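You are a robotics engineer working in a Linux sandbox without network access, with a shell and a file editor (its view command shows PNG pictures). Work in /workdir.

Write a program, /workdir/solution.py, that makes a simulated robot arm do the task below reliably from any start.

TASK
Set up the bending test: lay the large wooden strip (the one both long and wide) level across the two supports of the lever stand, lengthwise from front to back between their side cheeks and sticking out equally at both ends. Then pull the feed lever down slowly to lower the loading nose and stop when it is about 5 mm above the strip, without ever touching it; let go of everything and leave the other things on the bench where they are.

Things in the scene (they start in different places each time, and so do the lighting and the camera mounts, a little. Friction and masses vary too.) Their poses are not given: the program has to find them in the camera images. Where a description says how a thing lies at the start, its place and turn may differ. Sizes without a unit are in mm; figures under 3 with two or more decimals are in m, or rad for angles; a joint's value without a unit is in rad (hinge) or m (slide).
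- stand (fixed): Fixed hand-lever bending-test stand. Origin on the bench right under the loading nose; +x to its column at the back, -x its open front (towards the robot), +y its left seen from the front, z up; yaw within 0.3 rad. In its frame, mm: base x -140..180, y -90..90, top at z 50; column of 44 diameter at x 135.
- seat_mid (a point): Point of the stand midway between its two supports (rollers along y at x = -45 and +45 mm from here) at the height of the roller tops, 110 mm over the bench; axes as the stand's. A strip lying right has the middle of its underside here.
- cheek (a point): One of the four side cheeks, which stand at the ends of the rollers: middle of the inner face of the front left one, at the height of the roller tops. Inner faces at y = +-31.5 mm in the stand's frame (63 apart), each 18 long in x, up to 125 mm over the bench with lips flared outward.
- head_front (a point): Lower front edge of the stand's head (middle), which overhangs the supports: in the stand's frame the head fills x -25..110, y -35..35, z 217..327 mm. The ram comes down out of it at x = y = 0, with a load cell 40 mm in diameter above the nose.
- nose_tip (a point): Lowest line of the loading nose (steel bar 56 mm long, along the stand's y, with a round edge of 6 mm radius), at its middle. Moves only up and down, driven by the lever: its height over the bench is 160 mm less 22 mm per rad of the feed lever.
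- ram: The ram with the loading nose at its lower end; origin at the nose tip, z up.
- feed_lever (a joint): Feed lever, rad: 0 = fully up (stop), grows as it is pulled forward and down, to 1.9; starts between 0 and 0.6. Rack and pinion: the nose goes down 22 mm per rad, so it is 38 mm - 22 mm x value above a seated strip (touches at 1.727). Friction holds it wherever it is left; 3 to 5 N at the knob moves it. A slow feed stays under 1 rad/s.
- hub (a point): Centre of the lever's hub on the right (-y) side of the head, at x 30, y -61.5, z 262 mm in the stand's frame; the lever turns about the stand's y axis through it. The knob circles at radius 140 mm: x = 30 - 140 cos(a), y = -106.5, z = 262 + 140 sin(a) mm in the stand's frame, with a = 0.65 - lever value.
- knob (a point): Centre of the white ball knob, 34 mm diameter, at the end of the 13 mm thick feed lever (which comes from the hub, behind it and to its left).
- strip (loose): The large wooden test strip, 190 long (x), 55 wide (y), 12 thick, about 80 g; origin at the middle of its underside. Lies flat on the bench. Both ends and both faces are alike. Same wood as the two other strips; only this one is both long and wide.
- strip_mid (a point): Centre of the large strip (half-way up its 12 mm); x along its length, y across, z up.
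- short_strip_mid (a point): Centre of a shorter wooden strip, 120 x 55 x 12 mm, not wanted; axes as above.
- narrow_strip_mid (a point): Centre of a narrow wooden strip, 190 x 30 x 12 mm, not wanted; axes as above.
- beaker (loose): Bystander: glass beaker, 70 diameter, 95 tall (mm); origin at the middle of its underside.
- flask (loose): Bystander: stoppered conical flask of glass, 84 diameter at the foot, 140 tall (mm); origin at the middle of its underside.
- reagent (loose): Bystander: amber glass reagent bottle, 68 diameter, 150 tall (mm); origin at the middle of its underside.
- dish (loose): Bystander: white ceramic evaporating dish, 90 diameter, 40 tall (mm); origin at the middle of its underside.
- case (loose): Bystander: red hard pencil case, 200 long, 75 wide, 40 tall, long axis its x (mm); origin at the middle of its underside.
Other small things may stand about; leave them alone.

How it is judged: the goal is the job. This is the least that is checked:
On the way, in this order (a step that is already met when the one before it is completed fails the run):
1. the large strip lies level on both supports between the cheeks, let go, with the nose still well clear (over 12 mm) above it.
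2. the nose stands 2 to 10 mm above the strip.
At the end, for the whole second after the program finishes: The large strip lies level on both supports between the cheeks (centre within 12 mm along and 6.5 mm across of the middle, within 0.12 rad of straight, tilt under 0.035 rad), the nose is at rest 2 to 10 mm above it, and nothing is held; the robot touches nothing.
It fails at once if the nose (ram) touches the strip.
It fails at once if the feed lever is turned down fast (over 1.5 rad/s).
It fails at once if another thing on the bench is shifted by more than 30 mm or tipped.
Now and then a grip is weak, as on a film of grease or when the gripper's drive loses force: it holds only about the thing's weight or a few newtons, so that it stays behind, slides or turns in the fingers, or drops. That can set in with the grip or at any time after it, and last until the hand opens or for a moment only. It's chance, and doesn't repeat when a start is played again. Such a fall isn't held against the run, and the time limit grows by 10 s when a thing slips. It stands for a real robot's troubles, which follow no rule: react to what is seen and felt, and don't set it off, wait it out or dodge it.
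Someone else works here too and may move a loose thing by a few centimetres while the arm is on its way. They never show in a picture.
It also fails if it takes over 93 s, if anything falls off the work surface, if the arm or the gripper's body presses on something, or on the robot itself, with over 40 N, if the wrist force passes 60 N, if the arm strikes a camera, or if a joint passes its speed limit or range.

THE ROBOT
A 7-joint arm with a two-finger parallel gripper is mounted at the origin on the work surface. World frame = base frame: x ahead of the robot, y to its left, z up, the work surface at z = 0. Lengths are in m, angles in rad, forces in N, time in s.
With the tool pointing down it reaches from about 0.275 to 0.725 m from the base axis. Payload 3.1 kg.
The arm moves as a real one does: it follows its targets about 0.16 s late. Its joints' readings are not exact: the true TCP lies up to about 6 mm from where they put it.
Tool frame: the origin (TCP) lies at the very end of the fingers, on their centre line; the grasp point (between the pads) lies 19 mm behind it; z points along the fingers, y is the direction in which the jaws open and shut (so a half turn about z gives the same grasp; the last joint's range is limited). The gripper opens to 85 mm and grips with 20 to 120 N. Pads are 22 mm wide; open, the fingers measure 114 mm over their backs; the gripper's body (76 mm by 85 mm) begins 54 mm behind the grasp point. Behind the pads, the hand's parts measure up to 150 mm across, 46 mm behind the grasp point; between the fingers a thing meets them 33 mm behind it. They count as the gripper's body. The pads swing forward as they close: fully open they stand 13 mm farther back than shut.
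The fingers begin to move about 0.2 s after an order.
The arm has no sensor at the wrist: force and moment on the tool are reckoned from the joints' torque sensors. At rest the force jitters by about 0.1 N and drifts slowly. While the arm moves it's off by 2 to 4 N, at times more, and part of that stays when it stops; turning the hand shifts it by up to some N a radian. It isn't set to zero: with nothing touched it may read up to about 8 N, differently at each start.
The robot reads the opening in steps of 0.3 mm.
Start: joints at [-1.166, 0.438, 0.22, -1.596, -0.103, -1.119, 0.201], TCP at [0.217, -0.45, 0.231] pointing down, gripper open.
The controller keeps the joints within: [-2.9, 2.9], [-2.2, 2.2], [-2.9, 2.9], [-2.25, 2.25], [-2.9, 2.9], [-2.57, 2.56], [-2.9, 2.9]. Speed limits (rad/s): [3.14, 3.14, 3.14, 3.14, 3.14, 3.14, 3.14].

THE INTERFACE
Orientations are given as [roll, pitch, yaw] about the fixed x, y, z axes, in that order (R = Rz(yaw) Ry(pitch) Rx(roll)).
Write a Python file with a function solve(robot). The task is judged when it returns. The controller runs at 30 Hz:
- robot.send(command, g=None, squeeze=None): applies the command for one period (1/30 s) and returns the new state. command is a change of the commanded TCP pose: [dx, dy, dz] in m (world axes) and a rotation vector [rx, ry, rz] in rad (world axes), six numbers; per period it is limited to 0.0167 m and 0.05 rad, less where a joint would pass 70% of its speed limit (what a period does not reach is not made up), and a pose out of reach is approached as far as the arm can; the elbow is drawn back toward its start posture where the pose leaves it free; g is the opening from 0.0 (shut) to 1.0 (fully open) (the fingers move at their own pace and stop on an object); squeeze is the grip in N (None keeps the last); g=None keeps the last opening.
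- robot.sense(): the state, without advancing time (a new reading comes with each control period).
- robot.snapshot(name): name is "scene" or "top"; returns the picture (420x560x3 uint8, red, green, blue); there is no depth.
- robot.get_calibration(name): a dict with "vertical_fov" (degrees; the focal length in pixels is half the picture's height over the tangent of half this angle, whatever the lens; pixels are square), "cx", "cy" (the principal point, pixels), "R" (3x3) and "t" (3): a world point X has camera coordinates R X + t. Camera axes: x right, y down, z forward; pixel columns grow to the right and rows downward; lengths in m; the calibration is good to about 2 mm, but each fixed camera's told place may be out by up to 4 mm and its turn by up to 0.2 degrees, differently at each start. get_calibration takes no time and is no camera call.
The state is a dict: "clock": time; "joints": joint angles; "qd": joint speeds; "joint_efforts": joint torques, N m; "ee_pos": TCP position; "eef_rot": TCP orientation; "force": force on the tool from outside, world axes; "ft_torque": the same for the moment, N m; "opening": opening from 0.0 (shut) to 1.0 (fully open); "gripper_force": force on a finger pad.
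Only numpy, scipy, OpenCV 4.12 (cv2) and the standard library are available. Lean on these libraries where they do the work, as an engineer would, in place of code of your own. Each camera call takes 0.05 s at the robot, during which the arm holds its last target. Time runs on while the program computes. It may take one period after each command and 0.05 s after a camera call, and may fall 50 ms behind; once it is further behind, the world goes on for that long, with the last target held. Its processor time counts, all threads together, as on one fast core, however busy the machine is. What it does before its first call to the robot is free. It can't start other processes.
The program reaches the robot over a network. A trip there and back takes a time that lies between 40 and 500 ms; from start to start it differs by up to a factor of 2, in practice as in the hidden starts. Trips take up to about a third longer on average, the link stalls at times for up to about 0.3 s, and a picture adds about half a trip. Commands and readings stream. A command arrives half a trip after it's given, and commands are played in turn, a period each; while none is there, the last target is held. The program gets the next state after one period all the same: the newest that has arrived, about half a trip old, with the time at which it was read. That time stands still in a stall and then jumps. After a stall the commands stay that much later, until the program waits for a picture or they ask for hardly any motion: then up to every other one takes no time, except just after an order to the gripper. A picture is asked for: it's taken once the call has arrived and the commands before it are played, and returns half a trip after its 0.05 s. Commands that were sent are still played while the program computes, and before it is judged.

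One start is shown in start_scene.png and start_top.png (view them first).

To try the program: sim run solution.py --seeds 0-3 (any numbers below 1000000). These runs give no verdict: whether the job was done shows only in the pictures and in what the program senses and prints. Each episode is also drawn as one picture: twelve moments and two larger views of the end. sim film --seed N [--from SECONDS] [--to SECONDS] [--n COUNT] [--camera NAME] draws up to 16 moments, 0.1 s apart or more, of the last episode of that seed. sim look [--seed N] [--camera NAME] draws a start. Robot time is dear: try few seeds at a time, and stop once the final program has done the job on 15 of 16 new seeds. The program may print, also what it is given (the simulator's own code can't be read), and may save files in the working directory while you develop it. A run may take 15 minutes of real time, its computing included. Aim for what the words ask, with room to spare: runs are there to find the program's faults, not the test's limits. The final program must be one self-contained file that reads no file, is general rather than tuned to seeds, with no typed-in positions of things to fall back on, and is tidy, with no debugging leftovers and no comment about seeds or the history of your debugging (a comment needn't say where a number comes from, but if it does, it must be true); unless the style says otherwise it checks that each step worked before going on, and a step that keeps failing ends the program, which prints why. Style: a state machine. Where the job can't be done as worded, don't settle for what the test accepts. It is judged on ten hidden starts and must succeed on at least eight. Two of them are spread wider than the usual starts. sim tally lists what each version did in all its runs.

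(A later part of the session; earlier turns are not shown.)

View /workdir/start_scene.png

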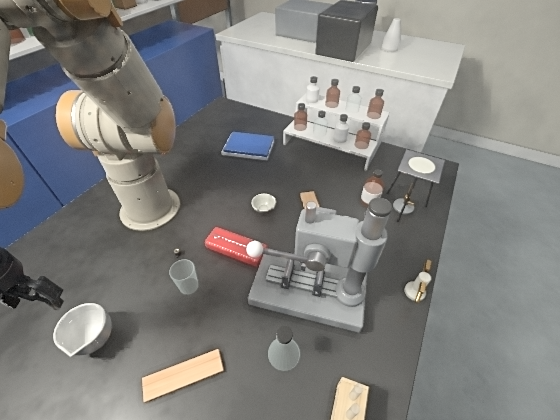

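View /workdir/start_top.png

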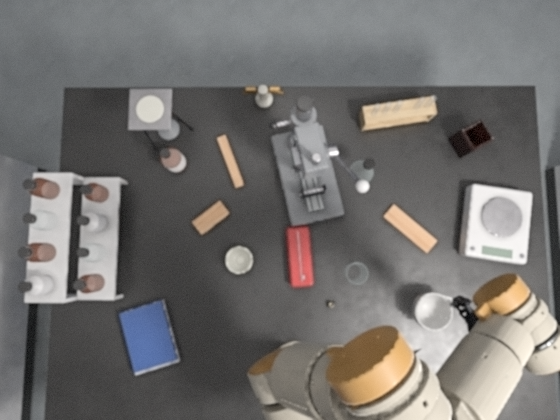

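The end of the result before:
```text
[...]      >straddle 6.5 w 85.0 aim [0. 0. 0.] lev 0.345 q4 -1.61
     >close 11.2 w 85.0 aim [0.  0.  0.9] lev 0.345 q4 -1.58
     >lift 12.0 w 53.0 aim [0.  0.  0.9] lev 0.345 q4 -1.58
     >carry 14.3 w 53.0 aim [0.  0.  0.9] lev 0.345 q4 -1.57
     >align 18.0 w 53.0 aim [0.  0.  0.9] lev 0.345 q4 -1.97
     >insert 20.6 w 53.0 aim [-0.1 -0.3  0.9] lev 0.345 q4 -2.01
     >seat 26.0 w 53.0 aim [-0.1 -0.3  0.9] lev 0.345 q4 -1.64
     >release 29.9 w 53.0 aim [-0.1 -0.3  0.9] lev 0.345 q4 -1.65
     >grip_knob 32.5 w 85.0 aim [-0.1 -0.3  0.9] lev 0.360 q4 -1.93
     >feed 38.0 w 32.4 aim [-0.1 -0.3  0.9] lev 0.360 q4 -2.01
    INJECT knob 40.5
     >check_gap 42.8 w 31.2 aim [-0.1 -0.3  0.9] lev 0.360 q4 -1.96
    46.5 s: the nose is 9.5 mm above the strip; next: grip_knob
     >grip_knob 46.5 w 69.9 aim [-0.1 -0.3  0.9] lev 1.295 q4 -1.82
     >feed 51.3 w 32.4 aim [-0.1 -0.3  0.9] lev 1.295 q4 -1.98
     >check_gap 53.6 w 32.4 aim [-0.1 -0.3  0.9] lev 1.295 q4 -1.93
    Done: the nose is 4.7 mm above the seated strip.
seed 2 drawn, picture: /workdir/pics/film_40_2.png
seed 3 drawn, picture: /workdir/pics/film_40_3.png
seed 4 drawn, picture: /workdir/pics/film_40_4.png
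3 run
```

```bash
cd /workdir; sed -n '1,150p' solution.py; echo ......; sed -n '/^class BendingTest/,$p' solution.py; awk 'length>118' solution.py; wc -l solution.py
```

View /workdir/pics/film_40_3.png

```text
"""Set up the bending test: seat the large strip on the supports, then feed the nose down.

The stand, the lever and the strip are measured by fitting their known shapes to both cameras.
The strip is held by one end, so that the hand stays in front of the stand's head, and is lined
up with the supports by sight. `BendingTest` is the state machine; each state checks its own
result and returns the next state.

Poses are 4x4 matrices in metres. The hand frame is the tool frame turned half a turn about its
x axis, so a hand pointing straight down has its z axis up.
"""
from collections import Counter, namedtuple

import cv2
import numpy as np
from numpy.linalg import inv, norm
from scipy.interpolate import make_interp_spline
from scipy.ndimage import gaussian_filter1d, map_coordinates, uniform_filter1d
from scipy.optimize import least_squares
from scipy.spatial import KDTree
from scipy.spatial.transform import Rotation
from scipy.special import ndtr

cv2.setNumThreads(1)

MM = 1e-3
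PERIOD = 1 / 30
UP = np.array([0.0, 0.0, 1.0])

# The strip, and the stand in its own frame.
LENGTH, WIDTH, THICKNESS = 190 * MM, 55 * MM, 12 * MM
SEAT_HEIGHT = 110 * MM
KNOB_DIAMETER = 34 * MM
NOSE_TOP, NOSE_FEED = 160 * MM, 22 * MM
BASE_TOP = np.array([(-140, -90, 50), (180, -90, 50), (180, 90, 50), (-140, 90, 50)]) * MM
STAND_EDGES = np.array([
    [(-140, -85, 49), (-140, 85, 49)], [(180, -85, 49), (180, 85, 49)],      # base
    [(-135, -90, 49), (175, -90, 49)], [(-135, 90, 49), (175, 90, 49)],
    [(-20, -34, 325), (100, -34, 325)], [(-20, 34, 325), (100, 34, 325)],    # head
    [(-24, -30, 325), (-24, 30, 325)], [(-24, -34, 222), (-24, -34, 322)],
    [(-100, -25, 62), (90, -25, 62)], [(-100, 25, 62), (90, 25, 62)],        # bed of the supports
    [(-105, -22, 62), (-105, 22, 62)],
]) * MM
STAND_GROOVES = np.array([[(-100, -12, 62), (90, -12, 62)], [(-100, 12, 62), (90, 12, 62)]]) * MM
STAND_BOXES = np.array([
    [(-138, -88, 0), (178, 88, 47)],                                         # base
    [(-27, -37, 215), (110, 37, 327)],                                       # head
    [(98, -37, 50), (172, 37, 335)], [(110, -25, 335), (160, 25, 410)],      # column
    [(5, -76, 237), (55, -35, 287)], [(-5, 35, 230), (65, 58, 310)],         # hub and far side
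    [(-20, -28, 145), (20, 28, 217)], [(-12, -12, 327), (12, 12, 380)],      # ram
    *[[(x - 11, -38, 50), (x + 11, 38, 108)] for x in (-45, 45)],            # supports
    *[[(x - 10, y - 5, 100), (x + 10, y + 5, 126)] for x in (-45, 45) for y in (-36, 36)],  # cheeks
]) * MM
HAND_BOXES = np.array([
    [(-14, 26, 0), (14, 60, 60)], [(-14, -60, 0), (14, -26, 60)],            # fingers
    [(-21, -75, 45), (21, 75, 110)], [(-44, -46, 72), (44, 46, 300)],        # linkage and body
]) * MM
WRIST_CENTRE = np.array([0, 74, 360]) * MM  # from the TCP, before the last joint's turn
WRIST_BOXES = np.array([
    [(-56, -122, -30), (56, 72, 30)], [(-42, -122, -56), (42, 72, 56)],      # wrist
    [(-60, -60, 0), (60, 60, 330)],                                          # forearm
]) * MM

# How the job is done.
GAP = 5 * MM                 # wanted between nose and strip
STRIP_LEAN, KNOB_LEAN = 0.2, 0.6  # the hand leans back, away from the stand's head
GRIP_INSET = 17 * MM         # TCP from the end of the strip
GRIP_HEIGHT = -0.3 * MM      # TCP over its underside; at this opening the pads end 4 mm short of it
STRIP_SQUEEZE, LIGHT_SQUEEZE = 60, 20  # N
MAX_SLIP = np.array([10, 5, 5]) * MM   # of the strip's middle in the hand, on the way in
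TRAVEL_HEIGHT = 170 * MM     # fingertips; a carried strip clears the tallest bystander
LOOK_HEIGHT = 220 * MM       # fingertips; both cameras see the supports past the hand
FRONT_X = -215 * MM          # hand in the stand's frame; a carried strip ends short of the ram
SIDE_Y = 170 * MM            # beyond this the hand is beside the stand


class Failure(Exception):
    """The job cannot go on."""


# ---------------------------------------------------------------------------- geometry

def pose(xyz=(0, 0, 0), rpy=(0, 0, 0)):
    T = np.eye(4)
    T[:3, :3] = Rotation.from_euler("xyz", rpy).as_matrix()
    T[:3, 3] = xyz
    return T


def rpy_of(T):
    return Rotation.from_matrix(T[:3, :3]).as_euler("xyz")


def apply(T, points):
    return np.asarray(points) @ T[:3, :3].T + T[:3, 3]


def shifted(T, offset):
    return pose(offset) @ T


def difference(a, b):
    """Translation and rotation vector, in world axes, that take pose a to pose b."""
    return np.r_[b[:3, 3] - a[:3, 3], Rotation.from_matrix(b[:3, :3] @ a[:3, :3].T).as_rotvec()]


def strip_ends(strip):
    return apply(strip, [(-LENGTH / 2, 0, 0), (LENGTH / 2, 0, 0)])


def strip_distance(a, b):
    return norm(strip_ends(a) - strip_ends(b), axis=1).max()


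def knob_centre(lever):
    a = 0.65 - np.asarray(lever)
    return np.stack([30 - 140 * np.cos(a), np.full_like(a, -106.5), 262 + 140 * np.sin(a)], -1) * MM


def lever_boxes(lever):
    centres = np.linspace(np.array([30, -61.5, 262]) * MM, knob_centre(lever), 15)
    radii = np.r_[np.full(14, 6.5), 14][:, None] * MM
    return np.stack([centres - radii, centres + radii], 1)


def nose_gap(lever):
    """Height of the nose over a seated strip."""
    return NOSE_TOP - NOSE_FEED * lever - SEAT_HEIGHT - THICKNESS


def hidden(points, eye, screens):
    """Which world points the eye cannot see; a screen is a frame with boxes (low, high) in it."""
    blocked = np.zeros(len(points), bool)
    for frame, boxes in screens:
        start = apply(inv(frame), points)[:, None]
        ray = apply(inv(frame), eye) - start + 1e-12
        a, b = (boxes[:, 0] - start) / ray, (boxes[:, 1] - start) / ray
        enter, leave = np.minimum(a, b).max(-1), np.maximum(a, b).min(-1)
        blocked |= (leave > np.maximum(enter, 0.008)).any(1)
    return blocked


GRIP = pose((GRIP_INSET - LENGTH / 2, 0, GRIP_HEIGHT), (0, -STRIP_LEAN, 0))  # hand in the strip's frame
# Fully open, the pads stand 13 mm back from the TCP; the lean lowers their rear corners.
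OPEN_SETBACK = (13 * np.cos(STRIP_LEAN) - 11 * np.sin(STRIP_LEAN)) * MM


# ---------------------------------------------------------------------------- cameras

def yellowness(image):
    """Green less blue: high on wood, near zero on anything grey or red, lit or shaded."""
......
class BendingTest:
    """State machine: every state is a method that returns the next one, or None at the end."""
    MAX_VISITS = 6

    def __init__(self, robot):
        self.robot = robot
        self.top = Camera(robot, "top")
        self.cameras = [Camera(robot, "scene"), self.top]
        self.arm = None
        self.stand = None             # pose of the stand
        self.lever = None             # lever value last seen
        self.strip = None             # pose of the strip last seen
        self.clear_spot = None        # where it first lay on the bench
        self.in_hand = None           # its pose in the hand
        self.felt_at = np.full(2, np.inf)  # where the fingers last felt the bench
        self.unloaded = None          # force reading before the knob is gripped
        self.aim = np.zeros(3)        # where the arm reads a place, less where the cameras see it

    def run(self):
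        visits = Counter()
        state = self.survey
        while state:
            visits[state] += 1
            if visits[state] > self.MAX_VISITS:
                raise Failure(f"still no success after {self.MAX_VISITS} tries of '{state.__name__}'")
            state = state()

    def retry(self, state, reason):
        print(f"{self.robot.sense()['clock']:.1f} s: {reason}; next: {state.__name__}")
        return state

    # ---- looking

    def capture(self):
        for camera in self.cameras:
            camera.capture()
        if self.arm:
            self.arm.wait(PERIOD)

    def sight(self, guess, freedom):
        screens = [(self.stand, np.vstack([STAND_BOXES, lever_boxes(self.lever)])), *self.arm.screens()]
        return fit_strip(self.cameras, screens, guess, freedom)

    def sight_on_bench(self):
        """Look for a patch of wood, flat on the bench, that is both long and wide."""
        rectangles = [level_rectangle(self.top, outline, 0) for outline in wood_patches(self.top)]
        return best_of(self.sight(guess, LYING) for guess, length, width in rectangles
                       if abs(length - LENGTH) < 25 * MM and abs(width - WIDTH) < 13 * MM and in_reach(guess))

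    def sight_anywhere(self):
        """Look for the strip at any height and slope, as after a fall."""
        sightings = []
        for outline in wood_patches(self.top):
            for height in (20 * MM, 60 * MM, 100 * MM):
                guess, length, width = level_rectangle(self.top, outline, height)
                if 70 * MM < length < LENGTH + 40 * MM and width < WIDTH + 25 * MM and in_reach(guess):
                    rough = self.sight(guess @ pose(((LENGTH - length) / 2, 0, 0)), FREE)
                    sightings.append(self.sight(rough.pose, FREE))
        best = best_of(s for s in sightings if s.views == 2 and -10 * MM < s.pose[2, 3] < NOSE_TOP)
        if best and strip_ends(best.pose)[:, 2].max() < 8 * MM:
            return self.sight(pose((*best.pose[:2, 3], 0), (0, 0, rpy_of(best.pose)[2])), LYING)
        return best

    def sight_in_hand(self):
        """Measure how the strip sits in the hand; true if it still sits well enough to be seated."""
        self.capture()
        hand = shifted(self.arm.hand, -self.aim)
        sighting = self.sight(hand @ inv(GRIP), HELD)
        self.strip, self.in_hand = sighting.pose, inv(self.arm.hand) @ sighting.pose
        error = inv(hand) @ self.strip @ GRIP
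        return (self.gripping() and sighting.misfit < GOOD_FIT
                and np.abs(error[:3, 3]).max() < 14 * MM and np.abs(rpy_of(error)).max() < 0.1)

    def sight_droop(self):
        """The angle by which the strip has turned down between the fingers."""
        self.capture()
        level = shifted(self.arm.hand, -self.aim) @ pose(rpy=(0, STRIP_LEAN, 0))
        sightings = [self.sight(level @ pose(rpy=(0, droop, 0)) @ pose(-GRIP[:3, 3]), HANGING)
                     for droop in np.arange(-0.25, 1.6, 0.25)]
        along = (inv(level) @ min(sightings, key=lambda s: s.misfit).pose)[:3, 0]
        return np.arctan2(-along[2], along[0])

    def slip(self):
        """How far the strip's middle has moved from its measured place in the hand, in its own axes."""
        self.capture()
        expected = self.arm.hand @ self.in_hand
        sighting = best_of([self.sight(expected, HELD)])
        return (inv(expected) @ sighting.pose)[:3, 3] if sighting else np.full(3, np.inf)

    def steady(self):
        return np.all(np.abs(self.slip()) < MAX_SLIP)

    def read_lever(self, highest=0.9):
        """Update the lever's value from the pictures; false if its knob is not seen."""
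        lever, match = fit_lever(self.cameras, self.stand, highest)
        if match > KNOB_SEEN:
            self.lever = lever
        return match > KNOB_SEEN

    def seated(self):
        """Whether the pictures show the strip level on the rollers, centred and straight."""
        seat = self.stand @ pose(SEAT_HEIGHT * UP)
        sighting = self.sight(seat, LYING)
        error = inv(seat) @ sighting.pose
        return (sighting.misfit < GOOD_FIT and abs(error[0, 3]) < 7 * MM and abs(error[1, 3]) < 5.5 * MM
                and abs(rpy_of(error)[2]) < 0.09)

    def gripping(self):
        return self.arm.holds(WIDTH)

    def firm(self):
        return self.gripping() and self.arm.state["gripper_force"] > STRIP_SQUEEZE / 2

    # ---- places and routes

    def in_stand(self, T):
        return inv(self.stand) @ T

    def over_stand(self, T):
        x, y, _ = self.in_stand(T)[:3, 3]
        return x > FRONT_X + 10 * MM and abs(y) < SIDE_Y

    def hand_for(self, x, z):
        """Hand pose that holds the strip level on the stand's centre line, its middle at x and z."""
        return self.stand @ pose((x, 0, z)) @ inv(self.in_hand)

    def front_pose(self, height=TRAVEL_HEIGHT):
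        return self.stand @ pose((FRONT_X, 0, height), (0, -STRIP_LEAN, 0))

    def grip_pose(self):
        """Hand pose on the strip's near end; on a sloping strip the hand leans only so far."""
        grip = self.strip @ GRIP
        roll, pitch, yaw = rpy_of(grip)
        return pose(grip[:3, 3] + self.aim, (roll if abs(roll) > 0.1 else 0, np.clip(pitch, -0.4, 0.1), yaw))

    def way_up(self, rise):
        """Waypoints that raise the hand, first drawing it out from under the stand's head."""
        here = self.arm.target
        if not self.over_stand(here):
            return [shifted(here, rise * UP)]
        back = (FRONT_X - self.in_stand(here)[0, 3]) * self.stand[:3, 0]
        ease = np.clip(self.entry_height() - 4 * MM + self.aim[2] - here[2, 3], 0, 15 * MM) * UP
        return [shifted(here, ease), shifted(here, ease + back), shifted(here, rise * UP + back)]

    def route(self, goal):
        """Waypoints to a goal: over the things on the bench and round the front of the stand."""
        a, b = (self.in_stand(shifted(T, max(TRAVEL_HEIGHT - T[2, 3], 0) * UP)) for T in (self.arm.target, goal))
        waypoints = [a]
        for y in np.sign(b[1, 3] - a[1, 3]) * np.array([-SIDE_Y, SIDE_Y]):
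            if (y - a[1, 3]) * (b[1, 3] - y) > 0:
                share = (y - a[1, 3]) / (b[1, 3] - a[1, 3])
                waypoints.append(pose((FRONT_X, y, a[2, 3] + share * (b[2, 3] - a[2, 3])),
                                      rpy_of(a) + share * (rpy_of(b) - rpy_of(a))))
        return [self.stand @ T for T in (*waypoints, b)] + [goal]

    # ---- states: fetching the strip

    def survey(self):
        """Find the stand, the lever and the large strip."""
        self.stand, corrections, support = fit_stand(self.cameras, search_stand(self.top))
        if support < 120:
            self.capture()
            return self.retry(self.survey, "the stand is not found")
        for camera, correction in zip(self.cameras, corrections):
            camera.from_world = correction @ camera.from_world
        self.capture()
        self.arm = Arm(self.robot)
        if not self.read_lever():
            return self.retry(self.survey, "the lever's knob is not found")
        sighting = self.sight_on_bench()
        if not sighting:
            return self.retry(self.survey, "the large strip is not found")
        self.strip = self.clear_spot = sighting.pose
        for camera in self.cameras:
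            bare = cv2.inpaint(camera.image.astype(np.uint8), strip_mask(camera, self.strip, 5), 3, cv2.INPAINT_TELEA)
            camera.backdrop = yellowness(bare.astype(np.float32))
        return self.approach

    def approach(self):
        """Bring the open hand over the strip's near end and see that the strip is still there."""
        hover = shifted(self.grip_pose(), 22 * MM * UP)
        nearby = norm(difference(self.arm.target, hover)[:2]) < 60 * MM
        if not self.arm.move(*([hover] if nearby else self.route(hover))):
            return self.retry(self.search, "the hand did not get to the strip")
        self.capture()
        sighting = best_of([self.sight(self.strip, LYING)]) or self.sight_on_bench()
        if not sighting:
            return self.retry(self.search, "the strip is no longer there")
        moved = strip_distance(self.strip, sighting.pose)
        if not on_bench(sighting.pose) and moved < 15 * MM:
            return self.straddle  # off the bench, the earlier and unobstructed look is the better one
        self.strip = sighting.pose
        if moved > 6 * MM:
            return self.retry(self.approach, "the strip has moved")
        return self.straddle

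    def straddle(self):
        """Feel with the open fingers for what the strip lies on, and stop just above that."""
        arm, grip = self.arm, self.grip_pose()
        drop = GRIP_HEIGHT + OPEN_SETBACK
        height_known = on_bench(self.strip) and norm(grip[:2, 3] - self.felt_at) < 100 * MM
        low = grip if height_known else shifted(grip, (7 * MM - drop) * UP)
        if not (arm.move(shifted(grip, (20 * MM - drop) * UP), speed=0.06, force_limit=6)
                and arm.move(low, speed=0.012, force_limit=4)):
            return self.retry(self.search, "the fingers met something beside the strip")
        if not height_known:
            contact = arm.touch_down(17 * MM if on_bench(self.strip) else 8 * MM, drop)
            if contact is None:
                arm.move(grip, speed=0.05)
            elif on_bench(self.strip):
                self.aim[2], self.felt_at = contact + OPEN_SETBACK, grip[:2, 3]
        return self.close

    def close(self):
        """Close the fingers on the strip's sides and feel whether they hold it."""
        self.arm.set_fingers(0, STRIP_SQUEEZE)
        if not self.gripping():
            return self.retry(self.search, "the fingers missed the strip")
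        if not self.firm():
            self.arm.set_fingers(self.arm.STROKE)
            return self.retry(self.close, "the grip is weak")
        return self.lift

    def lift(self):
        """Raise the strip a little and see that it came along."""
        if self.arm.move(*self.way_up(60 * MM), speed=0.12, force_limit=30, proceed=self.firm):
            if self.sight_in_hand():
                return self.carry
        return self.retry(self.put_down, "the strip did not come up properly")

    def carry(self):
        """Take the strip to the front of the stand."""
        if self.arm.move(*self.route(self.front_pose()), speed=0.25, proceed=self.firm):
            return self.align
        if self.firm() and self.sight_in_hand():
            return self.retry(self.carry, "the carry was interrupted")
        return self.retry(self.put_down, "the grip gave way")

    # ---- states: seating it

    def entry_height(self):
        """Height of the strip's underside on the way in: over the cheeks, but well under the nose."""
        return SEAT_HEIGHT + min(18 * MM, nose_gap(self.lever) - 12 * MM)

    def align(self):
        """Line the strip up with the supports by sight, its far end still short of the nose."""
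        x, z = FRONT_X - GRIP[0, 3], self.entry_height()
        if not (self.sight_in_hand() and self.firm()):
            return self.retry(self.put_down, "the strip is no longer held well")
        lowered = self.arm.move(self.hand_for(x, z + 20 * MM), self.hand_for(x, z),
                                speed=0.05, force_limit=6, proceed=self.gripping)
        if not lowered or not self.steady():
            return self.retry(self.withdraw, "the strip does not line up")
        self.strip = self.sight(self.arm.hand @ self.in_hand, TRIM).pose
        self.in_hand = inv(self.arm.hand) @ self.strip
        # The jaws centre the strip, so it shows the arm's sideways error at the stand.
        across = self.stand[:2, 1]
        self.aim[:2] = across * (difference(self.strip @ GRIP, self.arm.hand)[:2] @ across)
        return self.insert

    def insert(self):
        """Slide the strip in under the nose, slowly where its end passes the rear support."""
        def slide(x, speed):
            return self.arm.move(self.hand_for(x, height), speed=speed, force_limit=6, proceed=self.gripping)

        halfway, height = -80 * MM, self.entry_height()
        on_course = slide(halfway, 0.08)
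        if on_course and not self.steady():
            height -= 4 * MM  # a strip measured here is known less well: keep further from the nose
            on_course = self.sight_in_hand() and slide(halfway, 0.05)
        if on_course and slide(0, 0.045):
            offset = self.slip()[0]
            if abs(offset) < 25 * MM:
                # Centre it by this last look, as far as the fingers can go without meeting the cheeks.
                self.in_hand = self.in_hand @ pose((np.clip(0.75 * offset, -6 * MM, 20 * MM), 0, 0))
                return self.seat
        return self.retry(self.withdraw if self.gripping() else self.release, "the strip did not slide in")

    def seat(self):
        """Lower the strip until the rollers bear it."""
        if not self.arm.move(self.hand_for(0, SEAT_HEIGHT + 5 * MM), speed=0.02, force_limit=6):
            return self.retry(self.withdraw if self.firm() else self.release, "the strip caught on the way down")
        if self.gripping():
            self.arm.touch_down(10 * MM, 0.7 * MM)
        return self.release

    def release(self):
        """Let go, stand back and see how the strip lies."""
        arm = self.arm
        arm.set_fingers(arm.STROKE)
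        arm.move(shifted(arm.target, 25 * MM * UP - 20 * MM * self.stand[:3, 0]), self.front_pose(LOOK_HEIGHT),
                 speed=0.2, force_limit=30)
        self.capture()
        self.read_lever()
        if self.seated():
            return self.grip_knob
        return self.retry(self.search, "the strip does not lie right")

    # ---- states: recovery

    def withdraw(self):
        """Draw the strip back out of the stand to line it up afresh."""
        if self.arm.move(*self.way_up(20 * MM), self.front_pose(), speed=0.08, force_limit=30,
                         proceed=self.gripping):
            return self.align
        return self.search

    def put_down(self):
        """Lay a badly held strip back where it came from: far end first, then swing the near end down."""
        if not self.gripping():
            return self.search
        reach = LENGTH - GRIP_INSET
        arc = [shifted(self.clear_spot @ pose((reach * (1 - np.cos(a)), 0, reach * np.sin(a))) @ GRIP,
                       self.aim + 8 * MM * UP)
               for a in np.linspace(np.clip(self.sight_droop() + 0.1, 0.1, 1.5), 0, 8)]
        if norm(difference(self.arm.target, arc[-1])[:2]) > 60 * MM:
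            height = max(TRAVEL_HEIGHT, arc[0][2, 3] + 110 * MM)
            self.arm.move(*self.way_up(height - self.arm.target[2, 3]), proceed=self.gripping)
            self.arm.move(*self.route(shifted(arc[0], (height - arc[0][2, 3]) * UP)),
                          shifted(arc[0], 25 * MM * UP), proceed=self.gripping)
        self.arm.step(self.arm.target, squeeze=LIGHT_SQUEEZE)
        self.arm.move(*arc, speed=0.1, proceed=self.gripping)
        return self.search

    def search(self):
        """Open the hand and find the strip again, moving aside if the arm hides it."""
        arm = self.arm
        arm.set_fingers(arm.STROKE)
        arm.move(shifted(arm.target, np.clip(TRAVEL_HEIGHT - arm.target[2, 3], 0, 50 * MM) * UP), force_limit=30)
        self.capture()
        sighting = self.sight_on_bench() or best_of([self.sight(self.clear_spot, LYING)])
        lookouts = [self.stand @ pose((FRONT_X, y, LOOK_HEIGHT), (0, -STRIP_LEAN, 0)) for y in (0, 0.25, -0.25)]
        while not sighting and lookouts:
            arm.move(*self.route(lookouts.pop(0)))
            self.capture()
            sighting = self.sight_on_bench() or self.sight_anywhere()
        if not sighting:
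            raise Failure("the strip is nowhere to be seen")
        self.strip = sighting.pose
        return self.approach

    # ---- states: feeding the nose

    def knob_pose(self, lever):
        """Hand pose with the knob between the pads and the jaws along the lever's axis."""
        return shifted(self.stand @ pose(knob_centre(lever), (0, -KNOB_LEAN, 0)) @ pose(-17 * MM * UP), self.aim)

    def grip_knob(self):
        """Take the knob lightly from the front, so that it can turn between the pads."""
        arm = self.arm
        grip = self.knob_pose(self.lever)
        ready = grip @ pose(60 * MM * UP)
        if not (arm.move(shifted(arm.target, max(ready[2, 3] - arm.target[2, 3], 0) * UP), ready)
                and arm.move(grip, speed=0.08, force_limit=6)):
            return self.retry(self.check_gap, "the hand did not get to the knob")
        self.unloaded = arm.wait(0.2)
        arm.set_fingers(KNOB_DIAMETER + 14 * MM, LIGHT_SQUEEZE)
        arm.set_fingers(0)
        if not arm.holds(KNOB_DIAMETER):
            return self.retry(self.check_gap, "the fingers missed the knob")
        return self.feed

    def feed(self):
        """Lead the knob slowly along its arc, giving way to forces across the arc."""
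        arm = self.arm
        goal = (nose_gap(0) - GAP) / NOSE_FEED
        give = np.zeros(3)
        hub = apply(self.stand, knob_centre([0, np.pi]).mean(0)) + self.aim
        arc = [self.knob_pose(lever) for lever in np.linspace(self.lever, goal, 40)]
        for target in arm.path(arc, speed=0.05):
            tangent = np.cross(apply(target, 17 * MM * UP) - hub, self.stand[:3, 1])
            load = arm.force - self.unloaded
            load -= tangent * (load @ tangent) / (tangent @ tangent)
            give += 0.2 * MM * PERIOD * load * max(0, 1 - 3 / (norm(load) + 1e-9))
            arm.step(shifted(target, give))
            if not arm.holds(KNOB_DIAMETER) or norm(arm.force - self.unloaded) > 35:
                return self.retry(self.check_gap, "the knob slipped or jammed")
        arm.settle()
        return self.check_gap

    def check_gap(self):
        """Let go of the knob, stand back and read the nose's height off the lever."""
        arm = self.arm
        arm.set_fingers(70 * MM)
        clear = arm.target @ pose(70 * MM * UP)
        arm.move(clear, self.front_pose(max(clear[2, 3], LOOK_HEIGHT)), speed=0.2)
        self.capture()
        if not self.read_lever(highest=1.9):
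            raise Failure("the knob is not seen, so the gap cannot be confirmed")
        gap = nose_gap(self.lever)
        if abs(gap - GAP) > 1.5 * MM:
            return self.retry(self.grip_knob, f"the nose is {gap / MM:.1f} mm above the strip")
        if not self.seated():
            raise Failure("the nose is down, but the strip no longer looks seated")
        print(f"Done: the nose is {gap / MM:.1f} mm above the seated strip.")
        return None


def solve(robot):
    try:
        BendingTest(robot).run()
    except Failure as failure:
        print(f"Stopped: {failure}.")
983 solution.py
```

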